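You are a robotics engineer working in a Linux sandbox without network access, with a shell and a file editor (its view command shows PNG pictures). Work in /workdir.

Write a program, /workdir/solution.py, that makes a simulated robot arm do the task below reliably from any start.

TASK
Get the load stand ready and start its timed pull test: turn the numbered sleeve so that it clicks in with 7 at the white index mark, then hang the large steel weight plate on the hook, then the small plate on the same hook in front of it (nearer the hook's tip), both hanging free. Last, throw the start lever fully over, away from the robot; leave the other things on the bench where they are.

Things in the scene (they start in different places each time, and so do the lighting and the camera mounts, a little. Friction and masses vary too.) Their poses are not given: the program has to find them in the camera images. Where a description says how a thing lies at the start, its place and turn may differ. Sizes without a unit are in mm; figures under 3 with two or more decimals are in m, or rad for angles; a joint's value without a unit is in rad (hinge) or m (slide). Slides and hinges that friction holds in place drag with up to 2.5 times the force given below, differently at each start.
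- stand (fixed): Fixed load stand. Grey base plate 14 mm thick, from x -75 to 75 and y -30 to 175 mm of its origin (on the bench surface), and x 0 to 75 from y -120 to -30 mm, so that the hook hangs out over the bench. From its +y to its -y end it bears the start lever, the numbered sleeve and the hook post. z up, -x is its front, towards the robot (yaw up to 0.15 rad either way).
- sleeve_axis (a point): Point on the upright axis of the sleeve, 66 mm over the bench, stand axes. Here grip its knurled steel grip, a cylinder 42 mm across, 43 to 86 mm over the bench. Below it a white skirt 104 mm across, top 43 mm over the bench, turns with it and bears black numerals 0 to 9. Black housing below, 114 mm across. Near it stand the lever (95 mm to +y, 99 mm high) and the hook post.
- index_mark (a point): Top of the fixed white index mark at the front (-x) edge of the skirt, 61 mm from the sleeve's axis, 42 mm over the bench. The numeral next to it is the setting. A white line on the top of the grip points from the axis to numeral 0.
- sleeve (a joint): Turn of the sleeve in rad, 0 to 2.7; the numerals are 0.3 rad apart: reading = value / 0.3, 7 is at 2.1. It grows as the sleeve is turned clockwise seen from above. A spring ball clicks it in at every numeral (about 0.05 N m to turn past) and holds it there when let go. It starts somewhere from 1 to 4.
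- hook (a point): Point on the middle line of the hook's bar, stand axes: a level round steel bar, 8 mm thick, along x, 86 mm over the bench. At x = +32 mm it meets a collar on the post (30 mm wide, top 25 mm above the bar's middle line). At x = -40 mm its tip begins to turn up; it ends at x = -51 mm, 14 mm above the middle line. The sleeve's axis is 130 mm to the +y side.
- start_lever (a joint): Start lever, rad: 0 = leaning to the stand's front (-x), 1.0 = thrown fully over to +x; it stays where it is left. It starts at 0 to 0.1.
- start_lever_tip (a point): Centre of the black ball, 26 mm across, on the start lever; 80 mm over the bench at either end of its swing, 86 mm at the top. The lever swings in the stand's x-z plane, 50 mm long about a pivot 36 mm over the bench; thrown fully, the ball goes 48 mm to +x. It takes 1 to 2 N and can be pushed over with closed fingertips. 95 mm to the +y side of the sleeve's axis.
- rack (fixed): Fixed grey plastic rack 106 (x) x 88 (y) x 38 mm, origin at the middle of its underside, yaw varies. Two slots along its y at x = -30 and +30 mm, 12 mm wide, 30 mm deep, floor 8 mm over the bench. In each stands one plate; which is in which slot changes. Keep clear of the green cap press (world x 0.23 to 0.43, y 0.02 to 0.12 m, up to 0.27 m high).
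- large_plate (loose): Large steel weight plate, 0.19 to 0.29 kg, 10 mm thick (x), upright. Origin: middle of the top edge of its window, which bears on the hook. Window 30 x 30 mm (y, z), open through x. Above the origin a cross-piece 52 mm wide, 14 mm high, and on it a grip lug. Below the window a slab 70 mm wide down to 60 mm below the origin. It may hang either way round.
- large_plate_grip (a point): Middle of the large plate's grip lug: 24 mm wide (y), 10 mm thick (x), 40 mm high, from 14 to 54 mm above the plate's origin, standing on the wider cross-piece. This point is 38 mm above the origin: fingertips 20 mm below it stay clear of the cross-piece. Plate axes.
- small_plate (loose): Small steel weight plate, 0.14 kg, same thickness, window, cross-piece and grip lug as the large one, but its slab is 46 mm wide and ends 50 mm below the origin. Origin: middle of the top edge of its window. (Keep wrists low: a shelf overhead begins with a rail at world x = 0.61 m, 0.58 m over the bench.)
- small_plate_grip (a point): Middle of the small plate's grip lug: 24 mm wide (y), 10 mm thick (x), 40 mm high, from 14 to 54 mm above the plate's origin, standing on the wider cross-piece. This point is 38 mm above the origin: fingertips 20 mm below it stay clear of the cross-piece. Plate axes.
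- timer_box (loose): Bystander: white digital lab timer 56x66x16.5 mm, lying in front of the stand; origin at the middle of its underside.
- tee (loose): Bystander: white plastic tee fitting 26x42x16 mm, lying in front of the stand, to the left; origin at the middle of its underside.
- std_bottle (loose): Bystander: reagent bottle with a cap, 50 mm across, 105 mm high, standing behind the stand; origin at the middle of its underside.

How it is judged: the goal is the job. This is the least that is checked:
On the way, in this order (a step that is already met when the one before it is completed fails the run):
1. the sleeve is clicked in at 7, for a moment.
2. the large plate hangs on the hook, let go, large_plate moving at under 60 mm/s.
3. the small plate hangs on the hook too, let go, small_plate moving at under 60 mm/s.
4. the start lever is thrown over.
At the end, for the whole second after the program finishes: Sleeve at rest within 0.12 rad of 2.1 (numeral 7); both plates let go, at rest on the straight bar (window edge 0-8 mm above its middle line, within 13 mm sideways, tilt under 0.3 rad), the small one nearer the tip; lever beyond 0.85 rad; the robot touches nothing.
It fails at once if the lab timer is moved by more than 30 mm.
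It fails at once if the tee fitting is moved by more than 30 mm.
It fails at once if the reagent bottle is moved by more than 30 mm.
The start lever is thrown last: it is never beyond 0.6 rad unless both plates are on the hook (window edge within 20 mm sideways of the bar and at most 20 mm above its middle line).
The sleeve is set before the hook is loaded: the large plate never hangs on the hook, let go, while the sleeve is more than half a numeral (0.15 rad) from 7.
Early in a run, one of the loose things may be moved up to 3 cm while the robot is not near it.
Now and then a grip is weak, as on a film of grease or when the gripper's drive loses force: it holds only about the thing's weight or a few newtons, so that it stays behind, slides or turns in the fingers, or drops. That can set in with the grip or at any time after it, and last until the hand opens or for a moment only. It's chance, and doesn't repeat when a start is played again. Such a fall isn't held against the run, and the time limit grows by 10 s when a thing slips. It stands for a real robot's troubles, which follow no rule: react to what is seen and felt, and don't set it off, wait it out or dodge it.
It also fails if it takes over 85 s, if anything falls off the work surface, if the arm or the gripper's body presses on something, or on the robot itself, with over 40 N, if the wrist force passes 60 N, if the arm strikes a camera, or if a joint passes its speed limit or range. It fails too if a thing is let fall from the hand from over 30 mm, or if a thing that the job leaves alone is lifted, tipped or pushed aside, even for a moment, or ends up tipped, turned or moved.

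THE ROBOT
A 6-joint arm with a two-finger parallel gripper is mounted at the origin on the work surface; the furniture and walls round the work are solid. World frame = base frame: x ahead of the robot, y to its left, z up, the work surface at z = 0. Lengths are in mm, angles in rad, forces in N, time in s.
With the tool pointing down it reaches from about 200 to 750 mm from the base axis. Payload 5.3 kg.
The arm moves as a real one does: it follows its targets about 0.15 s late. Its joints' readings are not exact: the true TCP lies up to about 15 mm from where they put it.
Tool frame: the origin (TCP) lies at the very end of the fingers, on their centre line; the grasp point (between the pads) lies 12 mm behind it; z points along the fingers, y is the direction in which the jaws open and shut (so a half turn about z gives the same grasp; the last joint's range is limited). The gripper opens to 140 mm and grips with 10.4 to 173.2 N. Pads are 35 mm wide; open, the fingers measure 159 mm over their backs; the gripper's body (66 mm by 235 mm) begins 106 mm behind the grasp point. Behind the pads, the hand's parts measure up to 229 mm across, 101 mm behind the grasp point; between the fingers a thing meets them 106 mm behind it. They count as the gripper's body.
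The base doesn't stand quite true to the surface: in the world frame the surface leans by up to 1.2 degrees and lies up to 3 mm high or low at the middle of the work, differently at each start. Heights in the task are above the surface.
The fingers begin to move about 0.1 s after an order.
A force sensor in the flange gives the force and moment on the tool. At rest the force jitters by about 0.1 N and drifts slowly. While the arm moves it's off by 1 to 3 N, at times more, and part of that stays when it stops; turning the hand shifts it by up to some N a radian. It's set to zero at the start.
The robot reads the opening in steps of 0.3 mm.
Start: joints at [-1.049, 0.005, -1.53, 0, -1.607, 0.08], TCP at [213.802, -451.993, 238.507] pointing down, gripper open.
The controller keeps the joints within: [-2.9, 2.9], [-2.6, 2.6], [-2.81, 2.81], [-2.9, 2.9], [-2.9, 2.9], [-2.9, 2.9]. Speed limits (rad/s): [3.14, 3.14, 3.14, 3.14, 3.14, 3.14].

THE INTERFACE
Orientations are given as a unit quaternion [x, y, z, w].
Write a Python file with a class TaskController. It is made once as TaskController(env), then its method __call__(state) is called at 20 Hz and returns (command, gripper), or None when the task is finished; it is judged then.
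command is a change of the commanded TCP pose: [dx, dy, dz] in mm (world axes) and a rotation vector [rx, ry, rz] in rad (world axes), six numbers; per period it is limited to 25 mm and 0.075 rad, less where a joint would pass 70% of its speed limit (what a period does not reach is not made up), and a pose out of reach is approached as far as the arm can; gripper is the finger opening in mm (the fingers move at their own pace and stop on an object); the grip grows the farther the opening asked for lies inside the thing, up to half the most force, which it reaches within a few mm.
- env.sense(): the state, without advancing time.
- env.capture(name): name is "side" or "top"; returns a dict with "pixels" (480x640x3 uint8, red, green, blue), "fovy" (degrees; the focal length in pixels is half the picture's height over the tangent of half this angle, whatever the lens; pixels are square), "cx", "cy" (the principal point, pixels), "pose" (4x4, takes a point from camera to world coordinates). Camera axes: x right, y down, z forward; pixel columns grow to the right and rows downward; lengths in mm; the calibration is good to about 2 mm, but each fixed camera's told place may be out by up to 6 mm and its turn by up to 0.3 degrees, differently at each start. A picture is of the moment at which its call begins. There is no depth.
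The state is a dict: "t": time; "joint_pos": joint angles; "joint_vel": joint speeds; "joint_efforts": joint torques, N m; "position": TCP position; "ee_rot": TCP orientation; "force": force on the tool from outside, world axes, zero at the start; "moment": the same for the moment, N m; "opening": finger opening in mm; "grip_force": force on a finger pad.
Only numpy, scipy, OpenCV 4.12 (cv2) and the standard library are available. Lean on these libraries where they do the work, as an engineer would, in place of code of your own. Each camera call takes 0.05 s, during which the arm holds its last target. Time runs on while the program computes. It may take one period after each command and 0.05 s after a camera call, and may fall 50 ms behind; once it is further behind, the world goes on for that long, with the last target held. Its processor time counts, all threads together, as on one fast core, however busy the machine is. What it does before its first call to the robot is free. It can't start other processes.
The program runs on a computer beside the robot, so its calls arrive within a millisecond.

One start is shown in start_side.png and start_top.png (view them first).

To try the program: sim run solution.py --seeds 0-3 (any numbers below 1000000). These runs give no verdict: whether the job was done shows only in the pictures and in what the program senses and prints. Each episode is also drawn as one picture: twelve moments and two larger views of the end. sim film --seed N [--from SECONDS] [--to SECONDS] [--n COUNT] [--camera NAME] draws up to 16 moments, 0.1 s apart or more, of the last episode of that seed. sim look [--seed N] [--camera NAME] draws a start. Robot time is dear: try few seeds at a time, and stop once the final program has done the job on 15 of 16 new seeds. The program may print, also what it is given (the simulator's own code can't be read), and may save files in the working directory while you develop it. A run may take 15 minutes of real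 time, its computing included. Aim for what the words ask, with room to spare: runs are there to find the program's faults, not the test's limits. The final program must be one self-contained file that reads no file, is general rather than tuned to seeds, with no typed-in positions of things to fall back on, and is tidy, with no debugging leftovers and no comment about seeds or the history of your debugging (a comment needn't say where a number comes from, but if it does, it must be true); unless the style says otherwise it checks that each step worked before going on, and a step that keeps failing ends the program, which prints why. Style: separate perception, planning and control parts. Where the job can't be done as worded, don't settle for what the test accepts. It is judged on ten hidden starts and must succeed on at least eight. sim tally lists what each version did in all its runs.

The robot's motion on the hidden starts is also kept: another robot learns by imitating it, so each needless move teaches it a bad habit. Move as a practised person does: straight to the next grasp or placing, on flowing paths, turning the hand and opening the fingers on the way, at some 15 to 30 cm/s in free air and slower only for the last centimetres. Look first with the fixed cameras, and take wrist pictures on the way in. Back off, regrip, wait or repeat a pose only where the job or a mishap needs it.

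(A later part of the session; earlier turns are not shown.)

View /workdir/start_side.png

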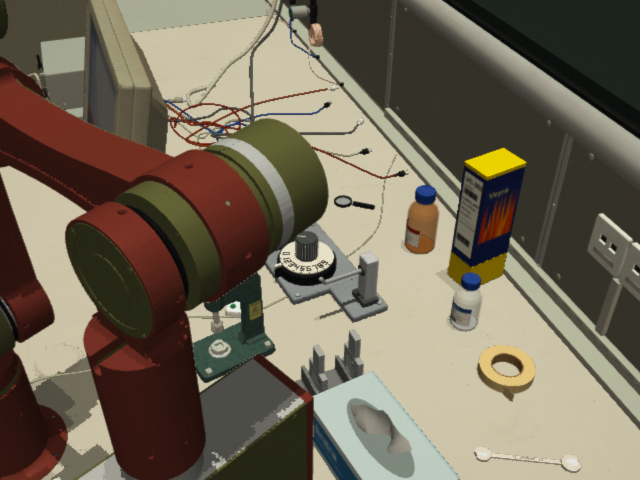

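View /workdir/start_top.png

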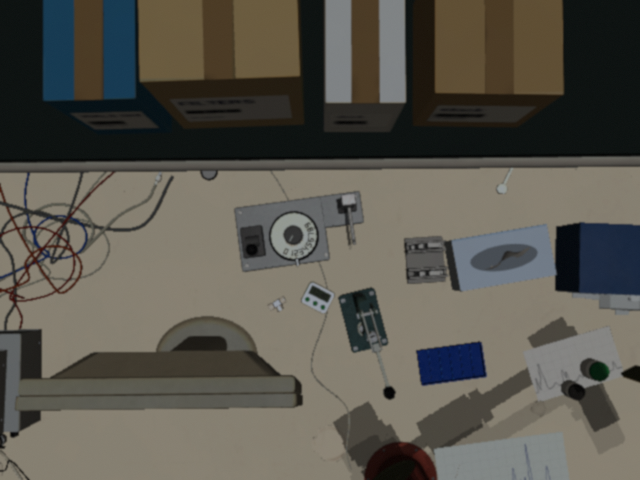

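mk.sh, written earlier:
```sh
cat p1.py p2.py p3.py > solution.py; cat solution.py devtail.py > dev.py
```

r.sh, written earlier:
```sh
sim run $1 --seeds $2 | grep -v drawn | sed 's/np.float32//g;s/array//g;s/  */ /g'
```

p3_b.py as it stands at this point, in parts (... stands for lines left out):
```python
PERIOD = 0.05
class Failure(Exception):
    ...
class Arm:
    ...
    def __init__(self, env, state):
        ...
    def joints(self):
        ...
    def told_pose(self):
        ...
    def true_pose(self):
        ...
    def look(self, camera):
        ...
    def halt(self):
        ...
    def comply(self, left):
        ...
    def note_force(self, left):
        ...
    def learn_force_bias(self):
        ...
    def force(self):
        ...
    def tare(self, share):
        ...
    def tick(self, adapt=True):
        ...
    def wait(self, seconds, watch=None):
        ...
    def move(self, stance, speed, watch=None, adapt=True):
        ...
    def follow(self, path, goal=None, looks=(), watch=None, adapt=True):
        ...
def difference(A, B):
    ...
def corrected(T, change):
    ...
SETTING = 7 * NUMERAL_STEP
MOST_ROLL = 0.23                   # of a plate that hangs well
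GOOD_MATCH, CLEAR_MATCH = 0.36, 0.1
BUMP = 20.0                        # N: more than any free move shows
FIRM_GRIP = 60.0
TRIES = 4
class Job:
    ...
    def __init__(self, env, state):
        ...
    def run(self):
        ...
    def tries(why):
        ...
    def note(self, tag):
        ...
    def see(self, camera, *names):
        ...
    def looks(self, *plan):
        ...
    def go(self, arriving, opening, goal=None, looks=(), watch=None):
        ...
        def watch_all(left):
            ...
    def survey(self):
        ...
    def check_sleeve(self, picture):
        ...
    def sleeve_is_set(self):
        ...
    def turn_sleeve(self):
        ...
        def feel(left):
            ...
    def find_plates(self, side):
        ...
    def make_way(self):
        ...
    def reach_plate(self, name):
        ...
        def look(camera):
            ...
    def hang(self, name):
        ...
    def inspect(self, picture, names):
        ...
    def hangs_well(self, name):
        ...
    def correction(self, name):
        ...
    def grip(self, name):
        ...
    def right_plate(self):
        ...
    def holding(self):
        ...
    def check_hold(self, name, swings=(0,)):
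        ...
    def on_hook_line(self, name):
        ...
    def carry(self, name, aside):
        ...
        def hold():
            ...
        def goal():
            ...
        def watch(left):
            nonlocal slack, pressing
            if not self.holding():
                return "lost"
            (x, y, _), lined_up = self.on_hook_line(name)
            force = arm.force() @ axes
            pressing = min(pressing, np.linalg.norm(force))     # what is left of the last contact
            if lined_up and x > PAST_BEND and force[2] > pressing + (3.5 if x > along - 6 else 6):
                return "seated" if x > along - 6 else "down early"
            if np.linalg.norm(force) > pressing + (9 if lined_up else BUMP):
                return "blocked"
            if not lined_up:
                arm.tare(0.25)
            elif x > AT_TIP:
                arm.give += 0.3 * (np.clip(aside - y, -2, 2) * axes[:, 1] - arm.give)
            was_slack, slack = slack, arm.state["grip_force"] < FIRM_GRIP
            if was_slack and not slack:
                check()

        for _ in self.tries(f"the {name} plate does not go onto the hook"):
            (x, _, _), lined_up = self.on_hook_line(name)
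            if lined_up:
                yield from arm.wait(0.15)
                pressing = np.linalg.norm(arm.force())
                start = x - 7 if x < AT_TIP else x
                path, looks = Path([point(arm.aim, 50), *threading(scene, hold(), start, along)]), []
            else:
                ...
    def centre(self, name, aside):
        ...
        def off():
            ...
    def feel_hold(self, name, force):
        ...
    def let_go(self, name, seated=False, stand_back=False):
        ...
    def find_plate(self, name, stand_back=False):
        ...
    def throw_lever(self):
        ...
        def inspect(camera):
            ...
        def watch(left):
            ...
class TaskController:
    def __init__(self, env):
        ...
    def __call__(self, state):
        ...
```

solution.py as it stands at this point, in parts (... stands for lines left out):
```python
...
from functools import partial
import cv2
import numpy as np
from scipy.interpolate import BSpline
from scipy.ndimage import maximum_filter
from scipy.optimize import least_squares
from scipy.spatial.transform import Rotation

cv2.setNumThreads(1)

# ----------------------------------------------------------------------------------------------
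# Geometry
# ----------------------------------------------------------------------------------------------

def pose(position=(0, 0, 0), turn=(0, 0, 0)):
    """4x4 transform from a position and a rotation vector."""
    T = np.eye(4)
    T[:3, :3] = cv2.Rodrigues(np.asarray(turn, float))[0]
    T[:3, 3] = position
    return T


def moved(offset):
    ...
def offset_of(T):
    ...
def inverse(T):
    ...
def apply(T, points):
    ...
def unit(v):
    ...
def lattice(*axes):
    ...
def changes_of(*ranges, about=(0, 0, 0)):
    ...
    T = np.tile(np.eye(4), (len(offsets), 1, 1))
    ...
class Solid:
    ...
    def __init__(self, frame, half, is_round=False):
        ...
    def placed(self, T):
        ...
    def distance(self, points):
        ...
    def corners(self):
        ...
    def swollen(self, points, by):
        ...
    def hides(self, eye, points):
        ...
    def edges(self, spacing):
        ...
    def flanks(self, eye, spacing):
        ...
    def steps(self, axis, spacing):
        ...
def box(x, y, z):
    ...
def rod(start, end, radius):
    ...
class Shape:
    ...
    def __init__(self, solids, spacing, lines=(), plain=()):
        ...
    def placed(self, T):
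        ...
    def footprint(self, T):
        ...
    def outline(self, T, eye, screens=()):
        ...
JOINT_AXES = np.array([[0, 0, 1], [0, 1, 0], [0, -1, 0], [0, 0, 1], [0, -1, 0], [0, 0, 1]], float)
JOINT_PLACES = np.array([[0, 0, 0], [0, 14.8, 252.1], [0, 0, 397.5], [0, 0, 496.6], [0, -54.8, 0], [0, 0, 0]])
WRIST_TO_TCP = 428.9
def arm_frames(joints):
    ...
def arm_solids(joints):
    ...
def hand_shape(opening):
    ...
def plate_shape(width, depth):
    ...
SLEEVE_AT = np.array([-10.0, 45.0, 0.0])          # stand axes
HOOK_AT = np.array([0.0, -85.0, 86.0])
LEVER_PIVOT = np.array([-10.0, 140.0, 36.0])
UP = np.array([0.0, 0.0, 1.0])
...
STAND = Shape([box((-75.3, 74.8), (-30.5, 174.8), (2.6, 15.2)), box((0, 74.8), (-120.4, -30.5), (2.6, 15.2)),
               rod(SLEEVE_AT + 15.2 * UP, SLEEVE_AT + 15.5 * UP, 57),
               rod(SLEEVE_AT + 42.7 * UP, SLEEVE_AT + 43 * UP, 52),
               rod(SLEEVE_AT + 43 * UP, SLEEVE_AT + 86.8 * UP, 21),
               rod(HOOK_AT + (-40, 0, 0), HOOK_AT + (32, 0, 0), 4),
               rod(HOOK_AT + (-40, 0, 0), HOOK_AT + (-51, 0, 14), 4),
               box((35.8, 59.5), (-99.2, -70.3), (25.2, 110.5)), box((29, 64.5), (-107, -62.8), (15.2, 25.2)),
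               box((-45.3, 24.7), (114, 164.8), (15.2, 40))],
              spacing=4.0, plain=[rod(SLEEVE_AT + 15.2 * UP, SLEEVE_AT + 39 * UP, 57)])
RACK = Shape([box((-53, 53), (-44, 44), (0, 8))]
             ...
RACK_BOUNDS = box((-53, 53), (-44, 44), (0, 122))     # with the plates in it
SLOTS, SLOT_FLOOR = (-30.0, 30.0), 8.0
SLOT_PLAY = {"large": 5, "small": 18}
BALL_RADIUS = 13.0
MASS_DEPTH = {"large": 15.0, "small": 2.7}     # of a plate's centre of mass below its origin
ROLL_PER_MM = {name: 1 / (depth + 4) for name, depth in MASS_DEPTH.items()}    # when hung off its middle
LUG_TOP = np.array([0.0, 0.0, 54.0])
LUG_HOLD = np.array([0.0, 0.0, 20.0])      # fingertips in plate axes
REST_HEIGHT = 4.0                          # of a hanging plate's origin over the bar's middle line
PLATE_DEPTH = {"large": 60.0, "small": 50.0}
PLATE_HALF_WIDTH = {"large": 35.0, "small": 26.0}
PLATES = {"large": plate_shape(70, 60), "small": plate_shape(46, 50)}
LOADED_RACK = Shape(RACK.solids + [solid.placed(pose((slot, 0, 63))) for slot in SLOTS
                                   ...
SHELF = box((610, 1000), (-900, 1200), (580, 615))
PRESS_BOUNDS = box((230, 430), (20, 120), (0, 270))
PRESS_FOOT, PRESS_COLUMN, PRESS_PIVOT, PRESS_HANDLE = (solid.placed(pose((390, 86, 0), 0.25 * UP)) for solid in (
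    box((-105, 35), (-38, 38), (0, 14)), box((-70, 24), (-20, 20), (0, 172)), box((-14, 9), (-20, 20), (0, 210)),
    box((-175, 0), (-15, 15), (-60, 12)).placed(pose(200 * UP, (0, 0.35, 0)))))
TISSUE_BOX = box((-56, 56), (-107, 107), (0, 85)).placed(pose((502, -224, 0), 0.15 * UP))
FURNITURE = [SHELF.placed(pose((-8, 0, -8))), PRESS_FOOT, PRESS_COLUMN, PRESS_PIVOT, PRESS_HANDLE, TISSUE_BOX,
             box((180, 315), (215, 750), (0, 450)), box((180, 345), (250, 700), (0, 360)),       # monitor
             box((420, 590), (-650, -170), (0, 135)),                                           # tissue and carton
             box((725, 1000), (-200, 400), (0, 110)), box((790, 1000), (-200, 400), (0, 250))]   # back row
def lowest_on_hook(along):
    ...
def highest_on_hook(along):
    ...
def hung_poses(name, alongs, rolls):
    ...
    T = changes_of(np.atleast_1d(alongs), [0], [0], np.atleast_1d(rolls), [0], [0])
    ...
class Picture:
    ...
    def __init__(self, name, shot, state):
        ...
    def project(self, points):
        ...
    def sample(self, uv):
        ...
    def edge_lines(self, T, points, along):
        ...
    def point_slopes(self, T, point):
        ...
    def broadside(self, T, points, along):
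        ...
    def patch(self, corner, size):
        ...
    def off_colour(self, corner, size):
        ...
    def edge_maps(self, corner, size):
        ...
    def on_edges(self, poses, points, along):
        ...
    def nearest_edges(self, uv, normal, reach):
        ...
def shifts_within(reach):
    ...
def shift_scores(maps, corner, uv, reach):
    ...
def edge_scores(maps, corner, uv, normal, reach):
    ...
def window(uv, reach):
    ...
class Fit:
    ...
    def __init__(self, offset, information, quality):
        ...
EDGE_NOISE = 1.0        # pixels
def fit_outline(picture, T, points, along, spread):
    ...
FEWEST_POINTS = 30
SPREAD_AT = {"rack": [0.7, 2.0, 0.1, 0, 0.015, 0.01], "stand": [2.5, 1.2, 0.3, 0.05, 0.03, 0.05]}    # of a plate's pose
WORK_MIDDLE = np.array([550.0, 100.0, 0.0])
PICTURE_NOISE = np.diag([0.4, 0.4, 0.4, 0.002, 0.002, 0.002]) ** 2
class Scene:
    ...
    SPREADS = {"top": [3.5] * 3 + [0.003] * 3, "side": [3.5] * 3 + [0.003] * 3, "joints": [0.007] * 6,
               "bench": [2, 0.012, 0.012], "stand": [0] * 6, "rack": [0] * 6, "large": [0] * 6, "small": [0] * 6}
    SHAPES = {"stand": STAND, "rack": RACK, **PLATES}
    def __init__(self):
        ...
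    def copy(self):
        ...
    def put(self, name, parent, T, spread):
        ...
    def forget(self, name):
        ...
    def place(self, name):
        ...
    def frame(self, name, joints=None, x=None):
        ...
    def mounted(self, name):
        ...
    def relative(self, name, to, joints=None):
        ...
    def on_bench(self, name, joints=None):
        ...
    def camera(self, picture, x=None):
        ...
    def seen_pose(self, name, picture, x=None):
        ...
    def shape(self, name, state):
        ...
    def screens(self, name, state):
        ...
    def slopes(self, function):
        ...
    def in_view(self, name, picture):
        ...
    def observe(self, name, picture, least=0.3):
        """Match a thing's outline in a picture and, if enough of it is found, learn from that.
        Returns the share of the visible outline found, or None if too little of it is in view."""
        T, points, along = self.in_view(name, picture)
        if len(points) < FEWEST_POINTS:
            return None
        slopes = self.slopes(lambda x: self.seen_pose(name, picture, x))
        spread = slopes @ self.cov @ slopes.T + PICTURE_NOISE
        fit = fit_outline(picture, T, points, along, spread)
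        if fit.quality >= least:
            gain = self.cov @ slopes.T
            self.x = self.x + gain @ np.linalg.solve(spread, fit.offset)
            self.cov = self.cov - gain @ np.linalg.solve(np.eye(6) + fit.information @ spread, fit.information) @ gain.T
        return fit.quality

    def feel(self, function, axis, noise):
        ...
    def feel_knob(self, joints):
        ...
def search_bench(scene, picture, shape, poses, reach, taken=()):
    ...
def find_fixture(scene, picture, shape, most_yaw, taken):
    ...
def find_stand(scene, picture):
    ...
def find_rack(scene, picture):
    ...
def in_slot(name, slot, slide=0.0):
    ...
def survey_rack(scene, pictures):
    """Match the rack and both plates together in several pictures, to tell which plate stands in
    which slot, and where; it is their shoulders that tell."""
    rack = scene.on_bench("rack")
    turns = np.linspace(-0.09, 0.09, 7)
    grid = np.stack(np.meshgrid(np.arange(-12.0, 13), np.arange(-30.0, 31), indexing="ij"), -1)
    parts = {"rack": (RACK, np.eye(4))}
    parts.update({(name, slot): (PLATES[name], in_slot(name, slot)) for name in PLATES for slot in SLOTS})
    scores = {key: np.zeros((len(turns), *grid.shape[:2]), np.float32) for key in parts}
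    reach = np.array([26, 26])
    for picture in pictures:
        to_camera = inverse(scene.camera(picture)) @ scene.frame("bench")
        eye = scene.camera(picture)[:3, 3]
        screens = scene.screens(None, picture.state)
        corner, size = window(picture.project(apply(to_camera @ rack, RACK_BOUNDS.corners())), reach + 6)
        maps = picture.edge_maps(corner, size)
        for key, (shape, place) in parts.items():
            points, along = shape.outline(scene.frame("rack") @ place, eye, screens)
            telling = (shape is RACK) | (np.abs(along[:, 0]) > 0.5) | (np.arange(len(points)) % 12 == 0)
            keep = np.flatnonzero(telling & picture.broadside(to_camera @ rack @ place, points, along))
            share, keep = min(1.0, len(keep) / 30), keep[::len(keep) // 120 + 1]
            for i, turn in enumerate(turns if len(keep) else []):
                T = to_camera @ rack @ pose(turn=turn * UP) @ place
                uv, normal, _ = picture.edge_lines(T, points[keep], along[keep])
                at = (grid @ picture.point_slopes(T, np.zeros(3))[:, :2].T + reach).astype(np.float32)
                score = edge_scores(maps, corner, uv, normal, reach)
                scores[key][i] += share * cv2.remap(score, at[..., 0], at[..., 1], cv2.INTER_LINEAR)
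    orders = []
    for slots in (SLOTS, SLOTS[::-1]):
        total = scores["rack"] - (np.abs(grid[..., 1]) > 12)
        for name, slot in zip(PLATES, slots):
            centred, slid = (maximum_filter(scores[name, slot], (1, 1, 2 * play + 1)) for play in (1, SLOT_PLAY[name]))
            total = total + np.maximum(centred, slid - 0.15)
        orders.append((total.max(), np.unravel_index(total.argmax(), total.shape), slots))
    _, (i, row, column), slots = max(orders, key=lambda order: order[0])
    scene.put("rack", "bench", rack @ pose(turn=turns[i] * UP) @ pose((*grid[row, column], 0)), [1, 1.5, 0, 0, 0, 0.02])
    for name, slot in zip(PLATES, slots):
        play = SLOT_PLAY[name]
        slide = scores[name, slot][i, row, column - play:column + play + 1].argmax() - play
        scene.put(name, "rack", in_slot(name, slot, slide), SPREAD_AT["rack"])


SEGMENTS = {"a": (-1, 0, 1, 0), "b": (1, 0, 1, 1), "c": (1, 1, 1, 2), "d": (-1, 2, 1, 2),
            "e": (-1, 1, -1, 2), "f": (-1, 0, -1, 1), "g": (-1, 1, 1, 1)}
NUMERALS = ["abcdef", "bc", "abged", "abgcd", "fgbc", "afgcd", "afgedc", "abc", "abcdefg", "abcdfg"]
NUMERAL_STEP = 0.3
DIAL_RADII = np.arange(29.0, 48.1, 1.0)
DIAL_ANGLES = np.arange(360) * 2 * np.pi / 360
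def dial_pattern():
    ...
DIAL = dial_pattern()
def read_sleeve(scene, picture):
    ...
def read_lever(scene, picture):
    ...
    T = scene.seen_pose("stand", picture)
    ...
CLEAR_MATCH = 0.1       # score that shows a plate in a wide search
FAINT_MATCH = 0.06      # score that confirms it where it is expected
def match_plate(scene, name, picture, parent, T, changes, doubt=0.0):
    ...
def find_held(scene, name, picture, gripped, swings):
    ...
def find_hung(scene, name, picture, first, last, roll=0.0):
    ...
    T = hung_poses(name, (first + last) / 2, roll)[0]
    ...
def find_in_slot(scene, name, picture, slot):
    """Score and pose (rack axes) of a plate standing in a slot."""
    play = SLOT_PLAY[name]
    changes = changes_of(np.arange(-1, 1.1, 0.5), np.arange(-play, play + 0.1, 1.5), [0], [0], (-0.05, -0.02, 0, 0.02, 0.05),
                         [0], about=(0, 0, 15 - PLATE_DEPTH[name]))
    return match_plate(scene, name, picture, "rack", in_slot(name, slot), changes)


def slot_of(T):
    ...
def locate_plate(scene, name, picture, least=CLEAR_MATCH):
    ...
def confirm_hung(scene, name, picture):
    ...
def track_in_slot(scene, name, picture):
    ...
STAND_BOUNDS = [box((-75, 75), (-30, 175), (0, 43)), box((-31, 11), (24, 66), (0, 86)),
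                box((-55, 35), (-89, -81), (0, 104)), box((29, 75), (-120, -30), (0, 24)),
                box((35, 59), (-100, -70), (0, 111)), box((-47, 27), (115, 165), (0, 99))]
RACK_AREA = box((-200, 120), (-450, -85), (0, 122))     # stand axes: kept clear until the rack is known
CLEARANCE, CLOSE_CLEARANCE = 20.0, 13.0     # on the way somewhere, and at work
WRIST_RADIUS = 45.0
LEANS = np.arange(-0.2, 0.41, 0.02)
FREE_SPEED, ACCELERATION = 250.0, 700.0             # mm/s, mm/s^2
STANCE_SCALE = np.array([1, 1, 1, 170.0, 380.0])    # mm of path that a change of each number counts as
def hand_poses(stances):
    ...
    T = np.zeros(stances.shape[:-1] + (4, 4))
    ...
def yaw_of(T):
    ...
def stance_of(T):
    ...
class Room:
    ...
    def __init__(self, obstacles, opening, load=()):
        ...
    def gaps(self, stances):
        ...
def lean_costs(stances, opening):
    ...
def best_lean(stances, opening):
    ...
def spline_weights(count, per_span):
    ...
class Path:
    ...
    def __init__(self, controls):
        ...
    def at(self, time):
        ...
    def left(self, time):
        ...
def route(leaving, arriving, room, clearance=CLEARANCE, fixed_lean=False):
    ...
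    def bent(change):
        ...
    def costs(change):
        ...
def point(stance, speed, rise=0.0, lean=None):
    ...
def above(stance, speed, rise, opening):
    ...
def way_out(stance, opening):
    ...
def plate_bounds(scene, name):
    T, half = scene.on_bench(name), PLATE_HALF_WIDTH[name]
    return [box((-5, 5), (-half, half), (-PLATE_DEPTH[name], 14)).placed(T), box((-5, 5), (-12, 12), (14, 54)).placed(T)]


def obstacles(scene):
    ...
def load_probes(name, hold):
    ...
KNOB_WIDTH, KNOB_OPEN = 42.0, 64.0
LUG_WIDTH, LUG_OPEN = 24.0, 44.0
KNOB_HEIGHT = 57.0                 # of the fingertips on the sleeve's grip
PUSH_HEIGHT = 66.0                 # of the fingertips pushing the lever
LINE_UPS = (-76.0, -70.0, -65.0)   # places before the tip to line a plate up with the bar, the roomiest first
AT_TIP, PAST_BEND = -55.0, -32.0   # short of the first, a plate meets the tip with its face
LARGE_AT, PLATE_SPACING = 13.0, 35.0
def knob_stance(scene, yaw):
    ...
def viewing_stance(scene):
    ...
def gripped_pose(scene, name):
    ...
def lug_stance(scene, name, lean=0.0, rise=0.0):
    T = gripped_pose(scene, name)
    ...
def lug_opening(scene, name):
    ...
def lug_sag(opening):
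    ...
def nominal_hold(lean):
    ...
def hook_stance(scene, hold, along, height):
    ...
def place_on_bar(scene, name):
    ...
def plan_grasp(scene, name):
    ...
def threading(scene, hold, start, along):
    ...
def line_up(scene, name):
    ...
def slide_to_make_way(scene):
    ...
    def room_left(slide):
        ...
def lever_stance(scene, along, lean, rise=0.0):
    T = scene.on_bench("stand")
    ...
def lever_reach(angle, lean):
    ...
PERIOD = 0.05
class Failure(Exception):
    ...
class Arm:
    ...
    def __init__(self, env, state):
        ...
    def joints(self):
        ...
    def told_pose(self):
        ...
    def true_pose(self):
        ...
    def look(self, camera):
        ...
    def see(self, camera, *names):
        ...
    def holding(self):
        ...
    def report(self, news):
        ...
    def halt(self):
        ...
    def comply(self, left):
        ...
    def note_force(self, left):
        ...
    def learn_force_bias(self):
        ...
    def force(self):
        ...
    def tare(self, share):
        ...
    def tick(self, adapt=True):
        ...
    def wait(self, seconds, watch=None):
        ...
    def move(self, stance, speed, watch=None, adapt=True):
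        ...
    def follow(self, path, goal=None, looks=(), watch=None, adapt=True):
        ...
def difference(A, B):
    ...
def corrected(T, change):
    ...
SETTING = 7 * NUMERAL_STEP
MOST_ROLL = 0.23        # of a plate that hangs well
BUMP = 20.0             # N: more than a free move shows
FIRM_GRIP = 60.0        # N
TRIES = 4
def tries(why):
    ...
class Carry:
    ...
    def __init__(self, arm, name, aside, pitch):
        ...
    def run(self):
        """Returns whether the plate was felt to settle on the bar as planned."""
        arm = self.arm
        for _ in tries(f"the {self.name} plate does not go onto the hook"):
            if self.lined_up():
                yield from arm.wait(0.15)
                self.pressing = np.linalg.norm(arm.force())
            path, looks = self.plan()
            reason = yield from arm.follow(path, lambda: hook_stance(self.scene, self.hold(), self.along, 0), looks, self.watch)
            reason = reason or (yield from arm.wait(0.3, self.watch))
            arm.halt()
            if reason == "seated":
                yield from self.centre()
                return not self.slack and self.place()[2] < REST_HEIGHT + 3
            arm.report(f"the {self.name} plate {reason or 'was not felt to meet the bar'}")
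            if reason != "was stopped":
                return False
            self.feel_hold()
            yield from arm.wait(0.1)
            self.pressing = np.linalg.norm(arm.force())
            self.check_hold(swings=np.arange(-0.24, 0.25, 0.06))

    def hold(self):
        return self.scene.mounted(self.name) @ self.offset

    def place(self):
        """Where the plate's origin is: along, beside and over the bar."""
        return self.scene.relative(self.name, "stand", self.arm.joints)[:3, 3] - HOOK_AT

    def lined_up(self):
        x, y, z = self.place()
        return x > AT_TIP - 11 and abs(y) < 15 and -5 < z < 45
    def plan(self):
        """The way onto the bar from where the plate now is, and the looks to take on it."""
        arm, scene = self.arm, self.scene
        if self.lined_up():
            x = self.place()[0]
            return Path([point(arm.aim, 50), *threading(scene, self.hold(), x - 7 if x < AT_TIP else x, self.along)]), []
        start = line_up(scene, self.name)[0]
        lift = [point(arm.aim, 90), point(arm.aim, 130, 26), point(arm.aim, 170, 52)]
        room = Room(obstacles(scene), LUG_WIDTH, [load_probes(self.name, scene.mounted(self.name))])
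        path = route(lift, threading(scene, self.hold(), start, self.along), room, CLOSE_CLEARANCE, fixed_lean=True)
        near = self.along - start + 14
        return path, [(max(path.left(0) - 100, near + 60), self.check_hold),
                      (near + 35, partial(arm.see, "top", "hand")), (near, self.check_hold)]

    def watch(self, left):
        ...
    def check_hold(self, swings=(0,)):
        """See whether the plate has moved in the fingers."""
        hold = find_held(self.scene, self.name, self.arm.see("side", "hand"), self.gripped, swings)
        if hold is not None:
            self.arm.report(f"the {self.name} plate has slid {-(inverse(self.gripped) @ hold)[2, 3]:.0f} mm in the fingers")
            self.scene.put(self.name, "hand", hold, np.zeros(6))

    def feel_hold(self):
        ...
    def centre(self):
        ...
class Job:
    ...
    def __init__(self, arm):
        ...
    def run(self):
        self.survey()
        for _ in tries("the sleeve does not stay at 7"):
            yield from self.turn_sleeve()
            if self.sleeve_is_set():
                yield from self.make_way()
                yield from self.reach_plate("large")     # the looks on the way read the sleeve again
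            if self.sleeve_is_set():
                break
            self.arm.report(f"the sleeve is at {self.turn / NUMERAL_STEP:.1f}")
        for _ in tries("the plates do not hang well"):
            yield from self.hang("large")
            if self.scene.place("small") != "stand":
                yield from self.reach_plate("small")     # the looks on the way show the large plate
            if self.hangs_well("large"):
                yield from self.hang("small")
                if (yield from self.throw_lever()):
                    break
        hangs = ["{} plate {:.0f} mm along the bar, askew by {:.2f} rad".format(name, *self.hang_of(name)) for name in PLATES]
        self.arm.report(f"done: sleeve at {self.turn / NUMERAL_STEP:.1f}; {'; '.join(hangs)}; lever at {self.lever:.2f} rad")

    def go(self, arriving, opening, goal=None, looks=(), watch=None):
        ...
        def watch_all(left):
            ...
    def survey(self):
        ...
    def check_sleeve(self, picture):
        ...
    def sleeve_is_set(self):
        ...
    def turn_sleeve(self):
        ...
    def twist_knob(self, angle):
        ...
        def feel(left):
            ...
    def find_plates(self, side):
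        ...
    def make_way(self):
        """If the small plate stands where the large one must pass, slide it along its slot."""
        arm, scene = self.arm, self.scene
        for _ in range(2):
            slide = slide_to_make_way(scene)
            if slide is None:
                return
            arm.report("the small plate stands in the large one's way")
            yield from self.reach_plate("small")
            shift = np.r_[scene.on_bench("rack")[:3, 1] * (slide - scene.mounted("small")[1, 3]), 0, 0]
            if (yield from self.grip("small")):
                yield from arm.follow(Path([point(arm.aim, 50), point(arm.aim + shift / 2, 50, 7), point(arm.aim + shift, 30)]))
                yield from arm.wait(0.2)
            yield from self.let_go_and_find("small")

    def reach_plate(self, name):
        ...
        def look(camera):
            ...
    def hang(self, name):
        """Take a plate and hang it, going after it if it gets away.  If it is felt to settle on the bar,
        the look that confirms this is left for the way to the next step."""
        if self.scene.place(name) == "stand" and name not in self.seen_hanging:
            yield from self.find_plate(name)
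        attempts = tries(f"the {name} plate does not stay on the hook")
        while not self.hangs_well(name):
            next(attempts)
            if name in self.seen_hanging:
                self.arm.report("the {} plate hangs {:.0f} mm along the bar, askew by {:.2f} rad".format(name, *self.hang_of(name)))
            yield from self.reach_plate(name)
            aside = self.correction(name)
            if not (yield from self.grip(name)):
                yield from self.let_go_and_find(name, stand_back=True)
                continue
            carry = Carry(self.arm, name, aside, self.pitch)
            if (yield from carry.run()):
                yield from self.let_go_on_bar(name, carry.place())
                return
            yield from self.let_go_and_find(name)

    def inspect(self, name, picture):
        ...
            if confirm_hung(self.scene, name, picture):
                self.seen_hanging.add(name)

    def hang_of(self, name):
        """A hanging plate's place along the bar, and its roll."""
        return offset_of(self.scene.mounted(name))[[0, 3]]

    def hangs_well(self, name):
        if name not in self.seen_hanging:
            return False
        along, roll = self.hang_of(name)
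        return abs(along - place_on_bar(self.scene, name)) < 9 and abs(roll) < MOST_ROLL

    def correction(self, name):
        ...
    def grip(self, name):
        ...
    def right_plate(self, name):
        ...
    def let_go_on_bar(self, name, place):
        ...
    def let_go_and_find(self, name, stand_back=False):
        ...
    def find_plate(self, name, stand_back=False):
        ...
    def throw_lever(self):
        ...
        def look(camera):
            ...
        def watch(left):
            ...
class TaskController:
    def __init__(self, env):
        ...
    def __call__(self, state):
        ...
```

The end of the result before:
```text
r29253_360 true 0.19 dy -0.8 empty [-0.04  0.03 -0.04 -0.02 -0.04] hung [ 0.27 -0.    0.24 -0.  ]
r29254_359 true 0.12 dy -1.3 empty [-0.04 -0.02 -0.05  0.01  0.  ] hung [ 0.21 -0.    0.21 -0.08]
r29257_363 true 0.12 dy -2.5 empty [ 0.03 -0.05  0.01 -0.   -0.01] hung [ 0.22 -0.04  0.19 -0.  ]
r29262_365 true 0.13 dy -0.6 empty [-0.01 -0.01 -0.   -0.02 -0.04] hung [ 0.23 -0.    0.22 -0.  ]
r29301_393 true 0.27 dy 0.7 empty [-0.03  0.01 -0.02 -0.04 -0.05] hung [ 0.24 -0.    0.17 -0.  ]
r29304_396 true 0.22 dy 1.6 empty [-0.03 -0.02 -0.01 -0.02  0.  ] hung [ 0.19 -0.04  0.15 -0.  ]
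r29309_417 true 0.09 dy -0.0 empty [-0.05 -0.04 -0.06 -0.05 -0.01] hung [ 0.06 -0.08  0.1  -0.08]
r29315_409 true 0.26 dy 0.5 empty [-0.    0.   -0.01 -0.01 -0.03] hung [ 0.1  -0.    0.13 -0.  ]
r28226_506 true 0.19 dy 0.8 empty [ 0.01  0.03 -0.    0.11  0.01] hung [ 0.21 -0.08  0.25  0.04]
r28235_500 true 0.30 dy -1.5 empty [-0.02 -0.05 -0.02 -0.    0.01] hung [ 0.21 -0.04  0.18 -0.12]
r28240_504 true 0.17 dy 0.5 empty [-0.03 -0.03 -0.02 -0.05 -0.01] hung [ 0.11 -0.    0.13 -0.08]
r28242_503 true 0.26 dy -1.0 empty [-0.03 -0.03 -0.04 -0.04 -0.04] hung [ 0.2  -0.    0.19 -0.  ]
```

```bash
cd /workdir && awk 'length>120{print FILENAME": "FNR": "length}' p1.py p2.py p3.py; python3 - <<'EOF'
import ast,re,builtins
src=open('solution.py').read();t=ast.parse(src)
defs=set()
for n in ast.walk(t):
    if isinstance(n,(ast.FunctionDef,ast.ClassDef)): defs.add(n.name)
    if isinstance(n,ast.Name) and isinstance(n.ctx,ast.Store): defs.add(n.id)
    if isinstance(n,ast.Attribute) and isinstance(n.ctx,ast.Store): defs.add(n.attr)
    if isinstance(n,ast.arg): defs.add(n.arg)
    if isinstance(n,ast.alias): defs.add(n.asname or n.name)
loads={n.id for n in ast.walk(t) if isinstance(n,ast.Name) and isinstance(n.ctx,ast.Load)}
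attrs={n.attr for n in ast.walk(t) if isinstance(n,ast.Attribute) and isinstance(n.ctx,ast.Load)}
print('unused',sorted(defs-loads-attrs))
print('undefined',sorted(loads-defs-set(dir(builtins))))
selfattrs={n.attr for n in ast.walk(t) if isinstance(n,ast.Attribute) and isinstance(n.value,ast.Name) and n.value.id in('self','arm','scene')}
print('attr?',sorted(selfattrs-defs))
EOF
```

```text
p1.py: 791: 125
p2.py: 165: 121
p3.py: 168: 128
p3.py: 198: 121
p3.py: 233: 124
p3.py: 286: 126
p3.py: 287: 125
p3.py: 410: 128
p3.py: 453: 132
unused ['TaskController', '_', '__call__', '__init__']
undefined []
attr? []
```

```bash
cd /workdir && python3 - <<'EOF'
def rep(f,*pairs):
    s=open(f).read()
    for a,b in pairs:
        assert s.count(a)==1,(f,a)
        s=s.replace(a,b)
    open(f,'w').write(s)
rep('p1.py',('''    play = SLOT_PLAY[name]
    changes = changes_of(np.arange(-1, 1.1, 0.5), np.arange(-play, play + 0.1, 1.5), [0], [0], (-0.05, -0.02, 0, 0.02, 0.05),
                         [0], about=(0, 0, 15 - PLATE_DEPTH[name]))
''','''    slides, leans = np.arange(-SLOT_PLAY[name], SLOT_PLAY[name] + 0.1, 1.5), (-0.05, -0.02, 0, 0.02, 0.05)
    changes = changes_of(np.arange(-1, 1.1, 0.5), slides, [0], [0], leans, [0], about=(0, 0, 15 - PLATE_DEPTH[name]))
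'''),('''# ----------------------------------------------------------------------------------------------
# Geometry
# ----------------------------------------------------------------------------------------------

def''','''
# ----------------------------------------------------------------------------------------------
# Geometry
# ----------------------------------------------------------------------------------------------

def'''),
('''            self.cov = self.cov - gain @ np.linalg.solve(np.eye(6) + fit.information @ spread, fit.information) @ gain.T
''','''            weight = np.linalg.solve(np.eye(6) + fit.information @ spread, fit.information)
            self.cov = self.cov - gain @ weight @ gain.T
'''))
rep('p2.py',('''    return [box((-5, 5), (-half, half), (-PLATE_DEPTH[name], 14)).placed(T), box((-5, 5), (-12, 12), (14, 54)).placed(T)]
''','''    return [box((-5, 5), (-half, half), (-PLATE_DEPTH[name], 14)).placed(T),
            box((-5, 5), (-12, 12), (14, 54)).placed(T)]
'''))
rep('p3.py',
('''            reason = yield from arm.follow(path, lambda: hook_stance(self.scene, self.hold(), self.along, 0), looks, self.watch)
''','''            reason = yield from arm.follow(path, self.goal, looks, self.watch)
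'''),
('''    def place(self):
        """Where the plate's origin''','''    def goal(self):
        return hook_stance(self.scene, self.hold(), self.along, 0)

    def place(self):
        """Where the plate's origin'''),
('''            return Path([point(arm.aim, 50), *threading(scene, self.hold(), x - 7 if x < AT_TIP else x, self.along)]), []
''','''            start = x - 7 if x < AT_TIP else x
            return Path([point(arm.aim, 50), *threading(scene, self.hold(), start, self.along)]), []
'''),
('''            self.arm.report(f"the {self.name} plate has slid {-(inverse(self.gripped) @ hold)[2, 3]:.0f} mm in the fingers")
''','''            slide = -(inverse(self.gripped) @ hold)[2, 3]
            self.arm.report(f"the {self.name} plate has slid {slide:.0f} mm in the fingers")
'''),
('''        hangs = ["{} plate {:.0f} mm along the bar, askew by {:.2f} rad".format(name, *self.hang_of(name)) for name in PLATES]
        self.arm.report(f"done: sleeve at {self.turn / NUMERAL_STEP:.1f}; {'; '.join(hangs)}; lever at {self.lever:.2f} rad")
''','''        self.arm.report(f"done: the sleeve is at {self.turn / NUMERAL_STEP:.1f}; {self.describe('large')}; "
                        f"{self.describe('small')}; the lever is at {self.lever:.2f} rad")
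'''),
('''                yield from arm.follow(Path([point(arm.aim, 50), point(arm.aim + shift / 2, 50, 7), point(arm.aim + shift, 30)]))
''','''                hop = [point(arm.aim, 50), point(arm.aim + shift / 2, 50, 7), point(arm.aim + shift, 30)]
                yield from arm.follow(Path(hop))
'''),
('''                self.arm.report("the {} plate hangs {:.0f} mm along the bar, askew by {:.2f} rad".format(name, *self.hang_of(name)))
''','''                self.arm.report(self.describe(name))
'''),
('''    def hangs_well(self, name):
''','''    def describe(self, name):
        along, roll = self.hang_of(name)
        return f"the {name} plate hangs at {along:.0f} mm on the bar, askew by {roll:.2f} rad"

    def hangs_well(self, name):
'''))
EOF
sh mk.sh; awk 'length>120{print FILENAME": "FNR": "length}' solution.py; sh r.sh dev.py 28-29
```

```text
seed 28: ran (25.85 s, 0.35 s of it while the program computed)
 peaks (forces smoothed over 0.04 s; joint_speed as a share of its limit): {'wrist_N': 10.97, 'joint_speed': 0.39}
 printed:
 24.5 s: done: the sleeve is at 7.0; the large plate hangs at 14 mm on the bar, askew by -0.00 rad; the small plate hangs at -21 mm on the bar, askew by 0.04 rad; the lever is at 1.00 rad
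 LOG r29641_751 stand [644.64 170.73 0.08] rack [459.88 -34.26 -0.1 ] t=24.5
seed 29: ran (23.89 s, 0.39 s of it while the program computed)
 peaks (forces smoothed over 0.04 s; joint_speed as a share of its limit): {'wrist_N': 38.39, 'joint_speed': 0.35}
 printed:
 22.5 s: done: the sleeve is at 7.0; the large plate hangs at 15 mm on the bar, askew by 0.00 rad; the small plate hangs at -17 mm on the bar, askew by -0.04 rad; the lever is at 0.95 rad
 LOG r29652_753 stand [603.72 211.51 0.01] rack [495.84 65.16 -0.21] t=22.5
2 run
```

```bash
cd /workdir && cat tl.py; python3 - <<'EOF'
import pickle,numpy as np
L=pickle.load(open('data/r29652_753.pkl','rb'))
np.set_printoptions(precision=2,suppress=True,linewidth=200)
for k in L['ticks']:
    if np.linalg.norm(k['force'])>10: print('%.2f'%k['t'],k['force'],k['moment'],k['cmd'],round(k['opening'],1),round(k['grip_force']),k['give'],k['aim'])
EOF
ls -t pics | head -5; ls -t *.png | head
```

```text
import sys
from util import *
from solution import *
np.set_printoptions(precision=1,suppress=True,linewidth=190,formatter={'float':lambda v:'%6.1f'%v})
L=pickle.load(open('data/%s.pkl'%sys.argv[1],'rb'))
sc=Scene();sc.x,sc.cov,sc.mounts=L['final'];S=inverse(sc.on_bench('stand'))
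for a,b in zip(sys.argv[2::2],sys.argv[3::2]):
  for k in L['ticks']:
    if float(a)<=k['t']<=float(b): print('%.2f'%k['t'],'aim',apply(S,k['aim'][:3])-HOOK_AT,'true',apply(S,k['true'][:3,3])-HOOK_AT,'lag',k['sent'][:3,3]-k['position'],'F',k['F'],'Mz %.3f'%k['moment'][2],'g %.1f %.1f %.1f'%(k['cmd'],k['opening'],k['grip_force']),'cpu %.0f'%(k['cpu']*1e3))
  print()
4.27 [-10.44   1.91   1.22] [-0.03  0.27  0.1 ] 64.0 64.1 0 [0. 0. 0.] [561.97 177.66 139.02   0.42   0.16]
4.37 [-10.79   1.06  -1.07] [-0.1   0.3   0.09] 64.0 64.1 0 [0. 0. 0.] [570.73 200.21 130.26   0.47   0.15]
4.47 [-10.74   0.99  -1.21] [-0.04  0.26  0.11] 64.0 64.1 0 [0. 0. 0.] [573.55 207.36 127.31   0.48   0.14]
4.52 [-10.18   0.92  -0.52] [-0.09  0.27  0.1 ] 64.0 64.1 0 [0. 0. 0.] [576.28 214.31 124.34   0.5    0.14]
4.57 [-10.72   0.33  -0.13] [-0.06  0.23  0.11] 64.0 64.1 0 [0. 0. 0.] [578.91 221.07 121.33   0.51   0.14]
4.62 [-10.24   1.01  -0.12] [-0.05  0.22  0.1 ] 64.0 64.1 0 [0. 0. 0.] [581.44 227.62 118.28   0.53   0.13]
4.67 [-10.8   -0.01  -1.07] [-0.04  0.23  0.11] 64.0 64.1 0 [0. 0. 0.] [585.02 236.95 113.58   0.55   0.12]
4.72 [-10.39  -1.41  -1.18] [-0.11  0.26  0.1 ] 64.0 64.1 0 [0. 0. 0.] [588.15 245.74 108.68   0.57   0.11]
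4.82 [-11.27   0.45  -0.52] [-0.06  0.24  0.12] 64.0 64.1 0 [0. 0. 0.] [590.   251.01 105.23   0.58   0.1 ]
4.87 [-10.6   -0.04   0.48] [-0.    0.05  0.13] 64.0 64.1 0 [0. 0. 0.] [591.59 255.48 101.6    0.59   0.09]
4.92 [-10.27   1.11   0.43] [-0.01  0.13  0.13] 64.0 64.1 0 [0. 0. 0.] [592.66 258.47  98.13   0.6    0.08]
4.97 [-10.85   0.9   -0.31] [0.01 0.13 0.13] 64.0 64.1 0 [0. 0. 0.] [593.06 259.65  95.12   0.6    0.07]
5.02 [-10.68   1.87  -0.36] [0.05 0.08 0.14] 64.0 64.1 0 [0. 0. 0.] [593.06 259.76  91.73   0.6    0.06]
5.07 [-10.84   1.68  -0.61] [0.06 0.07 0.14] 64.0 64.1 0 [0. 0. 0.] [593.04 259.78  88.01   0.6    0.05]
5.12 [-10.95   0.74  -0.53] [0.05 0.06 0.14] 64.0 64.1 0 [0. 0. 0.] [593.03 259.8   84.18   0.6    0.04]
5.17 [-10.57   1.97   0.55] [0.04 0.04 0.14] 64.0 64.1 0 [0. 0. 0.] [593.02 259.81  78.28   0.6    0.02]
5.22 [-10.93   1.32  -0.1 ] [0.03 0.04 0.14] 64.0 64.1 0 [0. 0. 0.] [592.76 259.89  72.33   0.6    0.01]
5.32 [-12.36   1.18  -0.95] [ 0.06 -0.03  0.15] 64.0 64.1 0 [0. 0. 0.] [592.57 259.94  68.44   0.6    0.01]
5.37 [-11.76   0.61   0.49] [ 0.06 -0.03  0.15] 64.0 64.1 0 [0. 0. 0.] [592.44 259.98  64.71   0.6    0.  ]
5.42 [-11.4    1.8    0.14] [ 0.11 -0.03  0.16] 64.0 64.1 0 [0. 0. 0.] [592.35 260.    61.2    0.6    0.  ]
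5.47 [-11.93   0.98  -0.42] [ 0.09 -0.06  0.15] 64.0 64.1 0 [0. 0. 0.] [592.28 260.02  58.32   0.6    0.  ]
5.52 [-10.09   1.34  -0.08] [ 0.11 -0.12  0.14] 64.0 64.1 0 [0. 0. 0.] [592.24 260.03  57.24   0.6    0.  ]
5.57 [-10.38  -0.13  -0.8 ] [ 0.09 -0.07  0.14] 64.0 64.1 0 [0. 0. 0.] [592.21 260.04  57.     0.6    0.  ]
5.62 [-11.16   0.68  -1.63] [ 0.09 -0.06  0.14] 45.0 64.1 0 [0. 0. 0.] [592.21 260.04  57.     0.6    0.  ]
5.67 [-11.73   0.84  -0.87] [ 0.09 -0.08  0.16] 45.0 64.1 0 [0. 0. 0.] [592.21 260.04  57.     0.6    0.  ]
5.72 [-12.13   0.16   0.46] [ 0.11 -0.1   0.15] 45.0 64.1 0 [0. 0. 0.] [592.21 260.04  57.     0.6    0.  ]
5.77 [-13.    -0.99   0.17] [0.05 0.   0.14] 45.0 57.5 0 [0. 0. 0.] [592.21 260.04  57.     0.6    0.  ]
5.82 [-11.46   0.49   0.03] [ 0.11 -0.11  0.15] 43.0 49.6 0 [0. 0. 0.] [592.21 260.04  57.     0.6    0.  ]
5.87 [-11.95  -1.41   0.74] [-0.66 -0.12  0.1 ] 41.5 46.5 1 [0. 0. 0.] [592.21 260.04  57.     0.6    0.  ]
5.92 [-11.55  -1.48   1.04] [-0.58 -0.04  0.11] 40.0 45.6 1 [0. 0. 0.] [592.21 260.04  57.     0.6    0.  ]
5.97 [-9.31 -6.02 -0.05] [-1.74 -0.5   0.11] 40.0 44.1 3 [ 0.   -0.01 -0.  ] [592.21 260.04  57.     0.6    0.  ]
6.02 [-8.36 -8.63 -1.16] [-2.36 -0.91  0.13] 40.0 42.6 5 [ 0.03 -0.05 -0.01] [592.21 260.04  57.     0.6    0.  ]
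6.07 [-9.28 -7.86 -0.31] [-2.13 -0.66  0.12] 40.0 41.3 42 [ 0.04 -0.08 -0.01] [592.21 260.04  57.     0.6    0.  ]
6.12 [-9.18 -8.27 -0.  ] [-2.06 -0.64  0.12] 40.0 41.0 50 [ 0.05 -0.12 -0.01] [592.21 260.04  57.     0.59   0.  ]
6.17 [-8.99 -8.51 -0.32] [-2.14 -0.67  0.15] 40.0 41.0 51 [ 0.07 -0.16 -0.01] [592.21 260.04  57.     0.57   0.  ]
6.22 [-8.9  -8.53 -0.4 ] [-2.12 -0.7   0.17] 40.0 41.0 51 [ 0.09 -0.2  -0.01] [592.21 260.04  57.     0.55   0.  ]
6.27 [-8.42 -8.65 -0.72] [-2.15 -0.79  0.21] 40.0 41.0 51 [ 0.11 -0.24 -0.01] [592.21 260.04  57.     0.52   0.  ]
6.32 [-7.86 -9.31 -0.39] [-2.18 -0.91  0.31] 40.0 41.0 51 [ 0.13 -0.3  -0.01] [592.21 260.04  57.     0.47   0.  ]
6.37 [-6.69 -9.32 -0.72] [-2.16 -1.12  0.51] 40.0 41.0 51 [ 0.17 -0.36 -0.02] [592.21 260.04  57.     0.42   0.  ]
6.42 [ -5.1  -10.05  -2.36] [-2.07 -1.4   0.81] 40.0 41.0 51 [ 0.22 -0.44 -0.04] [592.21 260.04  57.     0.37   0.  ]
6.47 [ -6.06 -11.38  -2.58] [-2.33 -1.03  1.19] 40.0 41.0 51 [ 0.27 -0.53 -0.06] [592.21 260.04  57.     0.32   0.  ]
6.52 [ -9.97 -11.35  -0.76] [-3.15 -0.49  0.19] 40.0 41.0 51 [ 0.28 -0.62 -0.06] [592.21 260.04  57.     0.27   0.  ]
6.57 [ -8.2  -13.    -1.62] [-3.26 -0.55  0.2 ] 40.0 41.0 51 [ 0.31 -0.74 -0.08] [592.21 260.04  57.     0.22   0.  ]
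6.62 [ -8.36 -13.08  -3.37] [-3.51 -0.56  0.2 ] 40.0 41.0 51 [ 0.33 -0.86 -0.1 ] [592.21 260.04  57.     0.17   0.  ]
6.67 [ -7.94 -13.09  -2.42] [-3.63 -0.47  0.17] 40.0 41.0 51 [ 0.36 -0.98 -0.13] [592.21 260.04  57.     0.12   0.  ]
6.72 [ -7.31 -12.8   -2.57] [-3.45 -0.43  0.4 ] 40.0 41.0 51 [ 0.38 -1.1  -0.15] [592.21 260.04  57.     0.07   0.  ]
6.77 [ -5.97 -13.68  -4.54] [-3.18 -0.64  1.  ] 40.0 41.0 51 [ 0.42 -1.24 -0.19] [592.21 260.04  57.     0.02   0.  ]
6.82 [ -9.44 -13.84  -2.66] [-4.02  0.22  0.12] 40.0 41.0 51 [ 0.43 -1.38 -0.21] [592.21 260.04  57.    -0.03   0.  ]
6.87 [ -9.94 -17.3   -2.8 ] [-4.81  0.23  0.13] 40.0 41.0 51 [ 0.42 -1.58 -0.24] [592.21 260.04  57.    -0.08   0.  ]
6.92 [-10.5  -17.02  -1.85] [-4.83  0.69  0.13] 40.0 41.0 51 [ 0.41 -1.76 -0.26] [592.21 260.04  57.    -0.13   0.  ]
6.97 [-11.54 -18.62  -1.54] [-5.21  1.04  0.11] 40.0 41.0 51 [ 0.37 -1.98 -0.28] [592.21 260.04  57.    -0.18   0.  ]
7.02 [-13.26 -17.31  -1.04] [-4.58  1.65  0.3 ] 40.0 41.0 51 [ 0.32 -2.18 -0.29] [592.21 260.04  57.    -0.23   0.  ]
7.07 [-14.24 -17.52  -1.16] [-4.17  1.73  0.89] 40.0 41.0 52 [ 0.26 -2.38 -0.3 ] [592.21 260.04  57.    -0.28   0.  ]
7.12 [-13.73 -17.48  -4.49] [-4.99  1.65  0.06] 40.0 41.0 51 [ 0.19 -2.59 -0.34] [592.21 260.04  57.    -0.33   0.  ]
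7.17 [-13.17 -17.91   1.33] [-4.97  1.75  0.05] 40.0 41.0 51 [ 0.13 -2.79 -0.33] [592.21 260.04  57.    -0.38   0.  ]
7.22 [-14.52 -17.53   3.71] [-5.1   2.11  0.07] 40.0 41.0 51 [ 0.05 -3.   -0.29] [592.21 260.04  57.    -0.43   0.  ]
7.27 [-15.96 -17.94   7.63] [-5.25  2.52  0.05] 40.0 41.0 51 [-0.06 -3.22 -0.2 ] [592.21 260.04  57.    -0.48   0.  ]
7.32 [-16.83 -18.07  11.38] [-5.15  2.95  0.14] 40.0 41.0 51 [-0.18 -3.45 -0.07] [592.21 260.04  57.    -0.52   0.  ]
7.37 [-15.8  -17.56  13.34] [-4.77  3.04  0.72] 40.0 41.0 52 [-0.3  -3.67  0.08] [592.21 260.04  57.    -0.56   0.  ]
7.42 [-15.44 -17.94  14.62] [-5.69  3.1  -0.12] 40.0 41.0 51 [-0.41 -3.89  0.25] [592.21 260.04  57.    -0.58   0.  ]
7.47 [-18.28 -18.92  18.72] [-5.57  3.8  -0.05] 40.0 41.0 51 [-0.57 -4.14  0.47] [592.21 260.04  57.    -0.59   0.  ]
7.52 [-19.27 -19.84  24.35] [-5.63  4.22 -0.07] 40.0 41.0 51 [-0.75 -4.4   0.78] [592.21 260.04  57.    -0.61   0.  ]
7.57 [-20.22 -18.65  25.91] [-5.57  4.55 -0.06] 40.0 41.0 51 [-0.94 -4.65  1.1 ] [592.21 260.04  57.    -0.61   0.  ]
7.62 [-20.47 -17.95  28.07] [-5.32  4.4  -0.04] 40.0 41.0 51 [-1.35 -5.13  1.81] [592.21 260.04  57.    -0.61   0.  ]
7.67 [-20.03 -16.63  28.02] [-5.01  4.12 -0.04] 40.0 41.0 51 [-1.54 -5.35  2.16] [592.21 260.04  57.    -0.61   0.  ]
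7.72 [-17.26 -15.28  24.55] [-4.42  3.46 -0.04] 40.0 41.0 51 [-1.7  -5.55  2.46] [592.21 260.04  57.    -0.61   0.  ]
7.77 [-10.47 -11.86  18.14] [-3.52  1.9  -0.  ] 64.0 41.0 51 [-1.77 -5.7   2.66] [592.21 260.04  57.    -0.61   0.  ]
7.82 [-6.61 -9.48 13.69] [-2.87  0.82  0.01] 64.0 41.0 50 [-1.79 -5.8   2.79] [592.21 260.04  57.    -0.61   0.  ]
7.87 [-3.52 -7.53 10.7 ] [-2.39  0.08  0.01] 64.0 41.0 50 [0. 0. 0.] [594.98 254.98  56.65  -0.6    0.01]
14.04 [-10.89   2.18   4.74] [0.05 1.38 0.02] 44.0 23.4 87 [0. 0. 0.] [617.99 126.49 112.14   0.01   0.16]
18.79 [-13.18   2.12   7.34] [-0.01  1.58  0.02] 44.0 23.4 86 [0. 0. 0.] [585.87 126.45 110.59   0.01   0.1 ]
18.84 [-13.18   2.33   7.25] [0.05 1.53 0.02] 44.0 23.4 86 [0. 0. 0.] [585.87 126.45 110.59   0.01   0.1 ]
18.89 [-11.36   2.83   6.02] [0.08 1.05 0.04] 44.0 23.4 86 [0. 0. 0.] [585.87 126.45 110.59   0.01   0.1 ]
21.09 [-10.57   1.34  -1.54] [0.02 0.15 0.06] 0.0 0.6 0 [0. 0. 0.] [547.73 351.16  66.     0.01  -0.  ]
21.24 [-14.66   2.32   5.48] [-0.22  1.78 -0.04] 0.0 0.6 4 [0. 0. 0.] [559.2  351.23  66.     0.01  -0.  ]
21.29 [-14.69   1.5    4.28] [-0.32  1.38 -0.02] 0.0 0.6 3 [0. 0. 0.] [562.9  351.26  66.     0.01  -0.  ]
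21.34 [-13.47   1.55   3.55] [-0.13  1.07 -0.01] 0.0 0.6 2 [0. 0. 0.] [566.51 351.28  66.     0.01  -0.  ]
21.39 [-11.9    2.23   2.63] [-0.02  0.9   0.02] 0.0 0.6 2 [0. 0. 0.] [569.99 351.3   66.     0.01  -0.  ]
21.44 [-11.08   2.39   2.57] [0.03 0.81 0.03] 0.0 0.6 2 [0. 0. 0.] [573.3  351.32  66.     0.01  -0.  ]
21.49 [-11.75   1.65   3.19] [0.06 0.72 0.03] 0.0 0.6 2 [0. 0. 0.] [576.41 351.34  66.     0.01  -0.  ]
21.54 [-11.59   2.25   2.56] [0.07 0.67 0.04] 0.0 0.6 2 [0. 0. 0.] [579.27 351.36  66.     0.01  -0.  ]
21.59 [-10.83   2.99   1.87] [0.12 0.62 0.05] 0.0 0.6 1 [0. 0. 0.] [581.85 351.38  66.     0.01  -0.  ]
21.64 [-10.99   2.99   1.59] [0.22 0.58 0.05] 0.0 0.6 1 [0. 0. 0.] [584.13 351.39  66.     0.01  -0.  ]
21.69 [-10.67   4.47   0.77] [0.34 0.57 0.07] 0.0 0.6 1 [0. 0. 0.] [586.08 351.4   66.     0.01  -0.  ]
21.74 [-10.45   3.03  -0.43] [0.39 0.58 0.06] 0.0 0.6 1 [0. 0. 0.] [587.32 351.41  66.     0.01  -0.  ]
21.79 [-10.76   3.79  -0.87] [0.38 0.62 0.06] 0.0 0.6 1 [0. 0. 0.] [587.6  351.41  66.     0.01  -0.  ]
21.84 [-10.6    3.86  -1.62] [0.42 0.66 0.07] 0.0 0.6 1 [0. 0. 0.] [587.6  351.41  66.     0.01  -0.  ]
21.89 [-11.23   3.62  -1.74] [0.38 0.8  0.06] 0.0 0.6 2 [0. 0. 0.] [587.6  351.41  66.     0.01  -0.  ]
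21.94 [-11.8    2.91  -2.1 ] [0.35 0.93 0.06] 0.0 0.6 2 [0. 0. 0.] [587.6  351.41  66.     0.01  -0.  ]
21.99 [-12.42   3.05  -2.17] [0.29 0.99 0.06] 0.0 0.6 2 [0. 0. 0.] [585.35 351.38  65.63   0.01  -0.  ]
22.04 [-11.71   3.1   -1.76] [0.25 0.95 0.05] 0.0 0.6 2 [0. 0. 0.] [582.77 351.37  65.67   0.01  -0.  ]
22.09 [-11.86   2.98  -1.38] [0.22 0.95 0.05] 0.0 0.6 2 [0. 0. 0.] [578.41 351.34  65.72   0.01  -0.  ]
22.14 [-10.67   3.77   0.1 ] [0.36 0.77 0.05] 0.0 0.6 2 [0. 0. 0.] [572.58 351.31  65.79   0.01  -0.  ]
film_58_29.png
film_58_28.png
a.png
b.png
film_56_27.png
start_side.png
start_top.png
```

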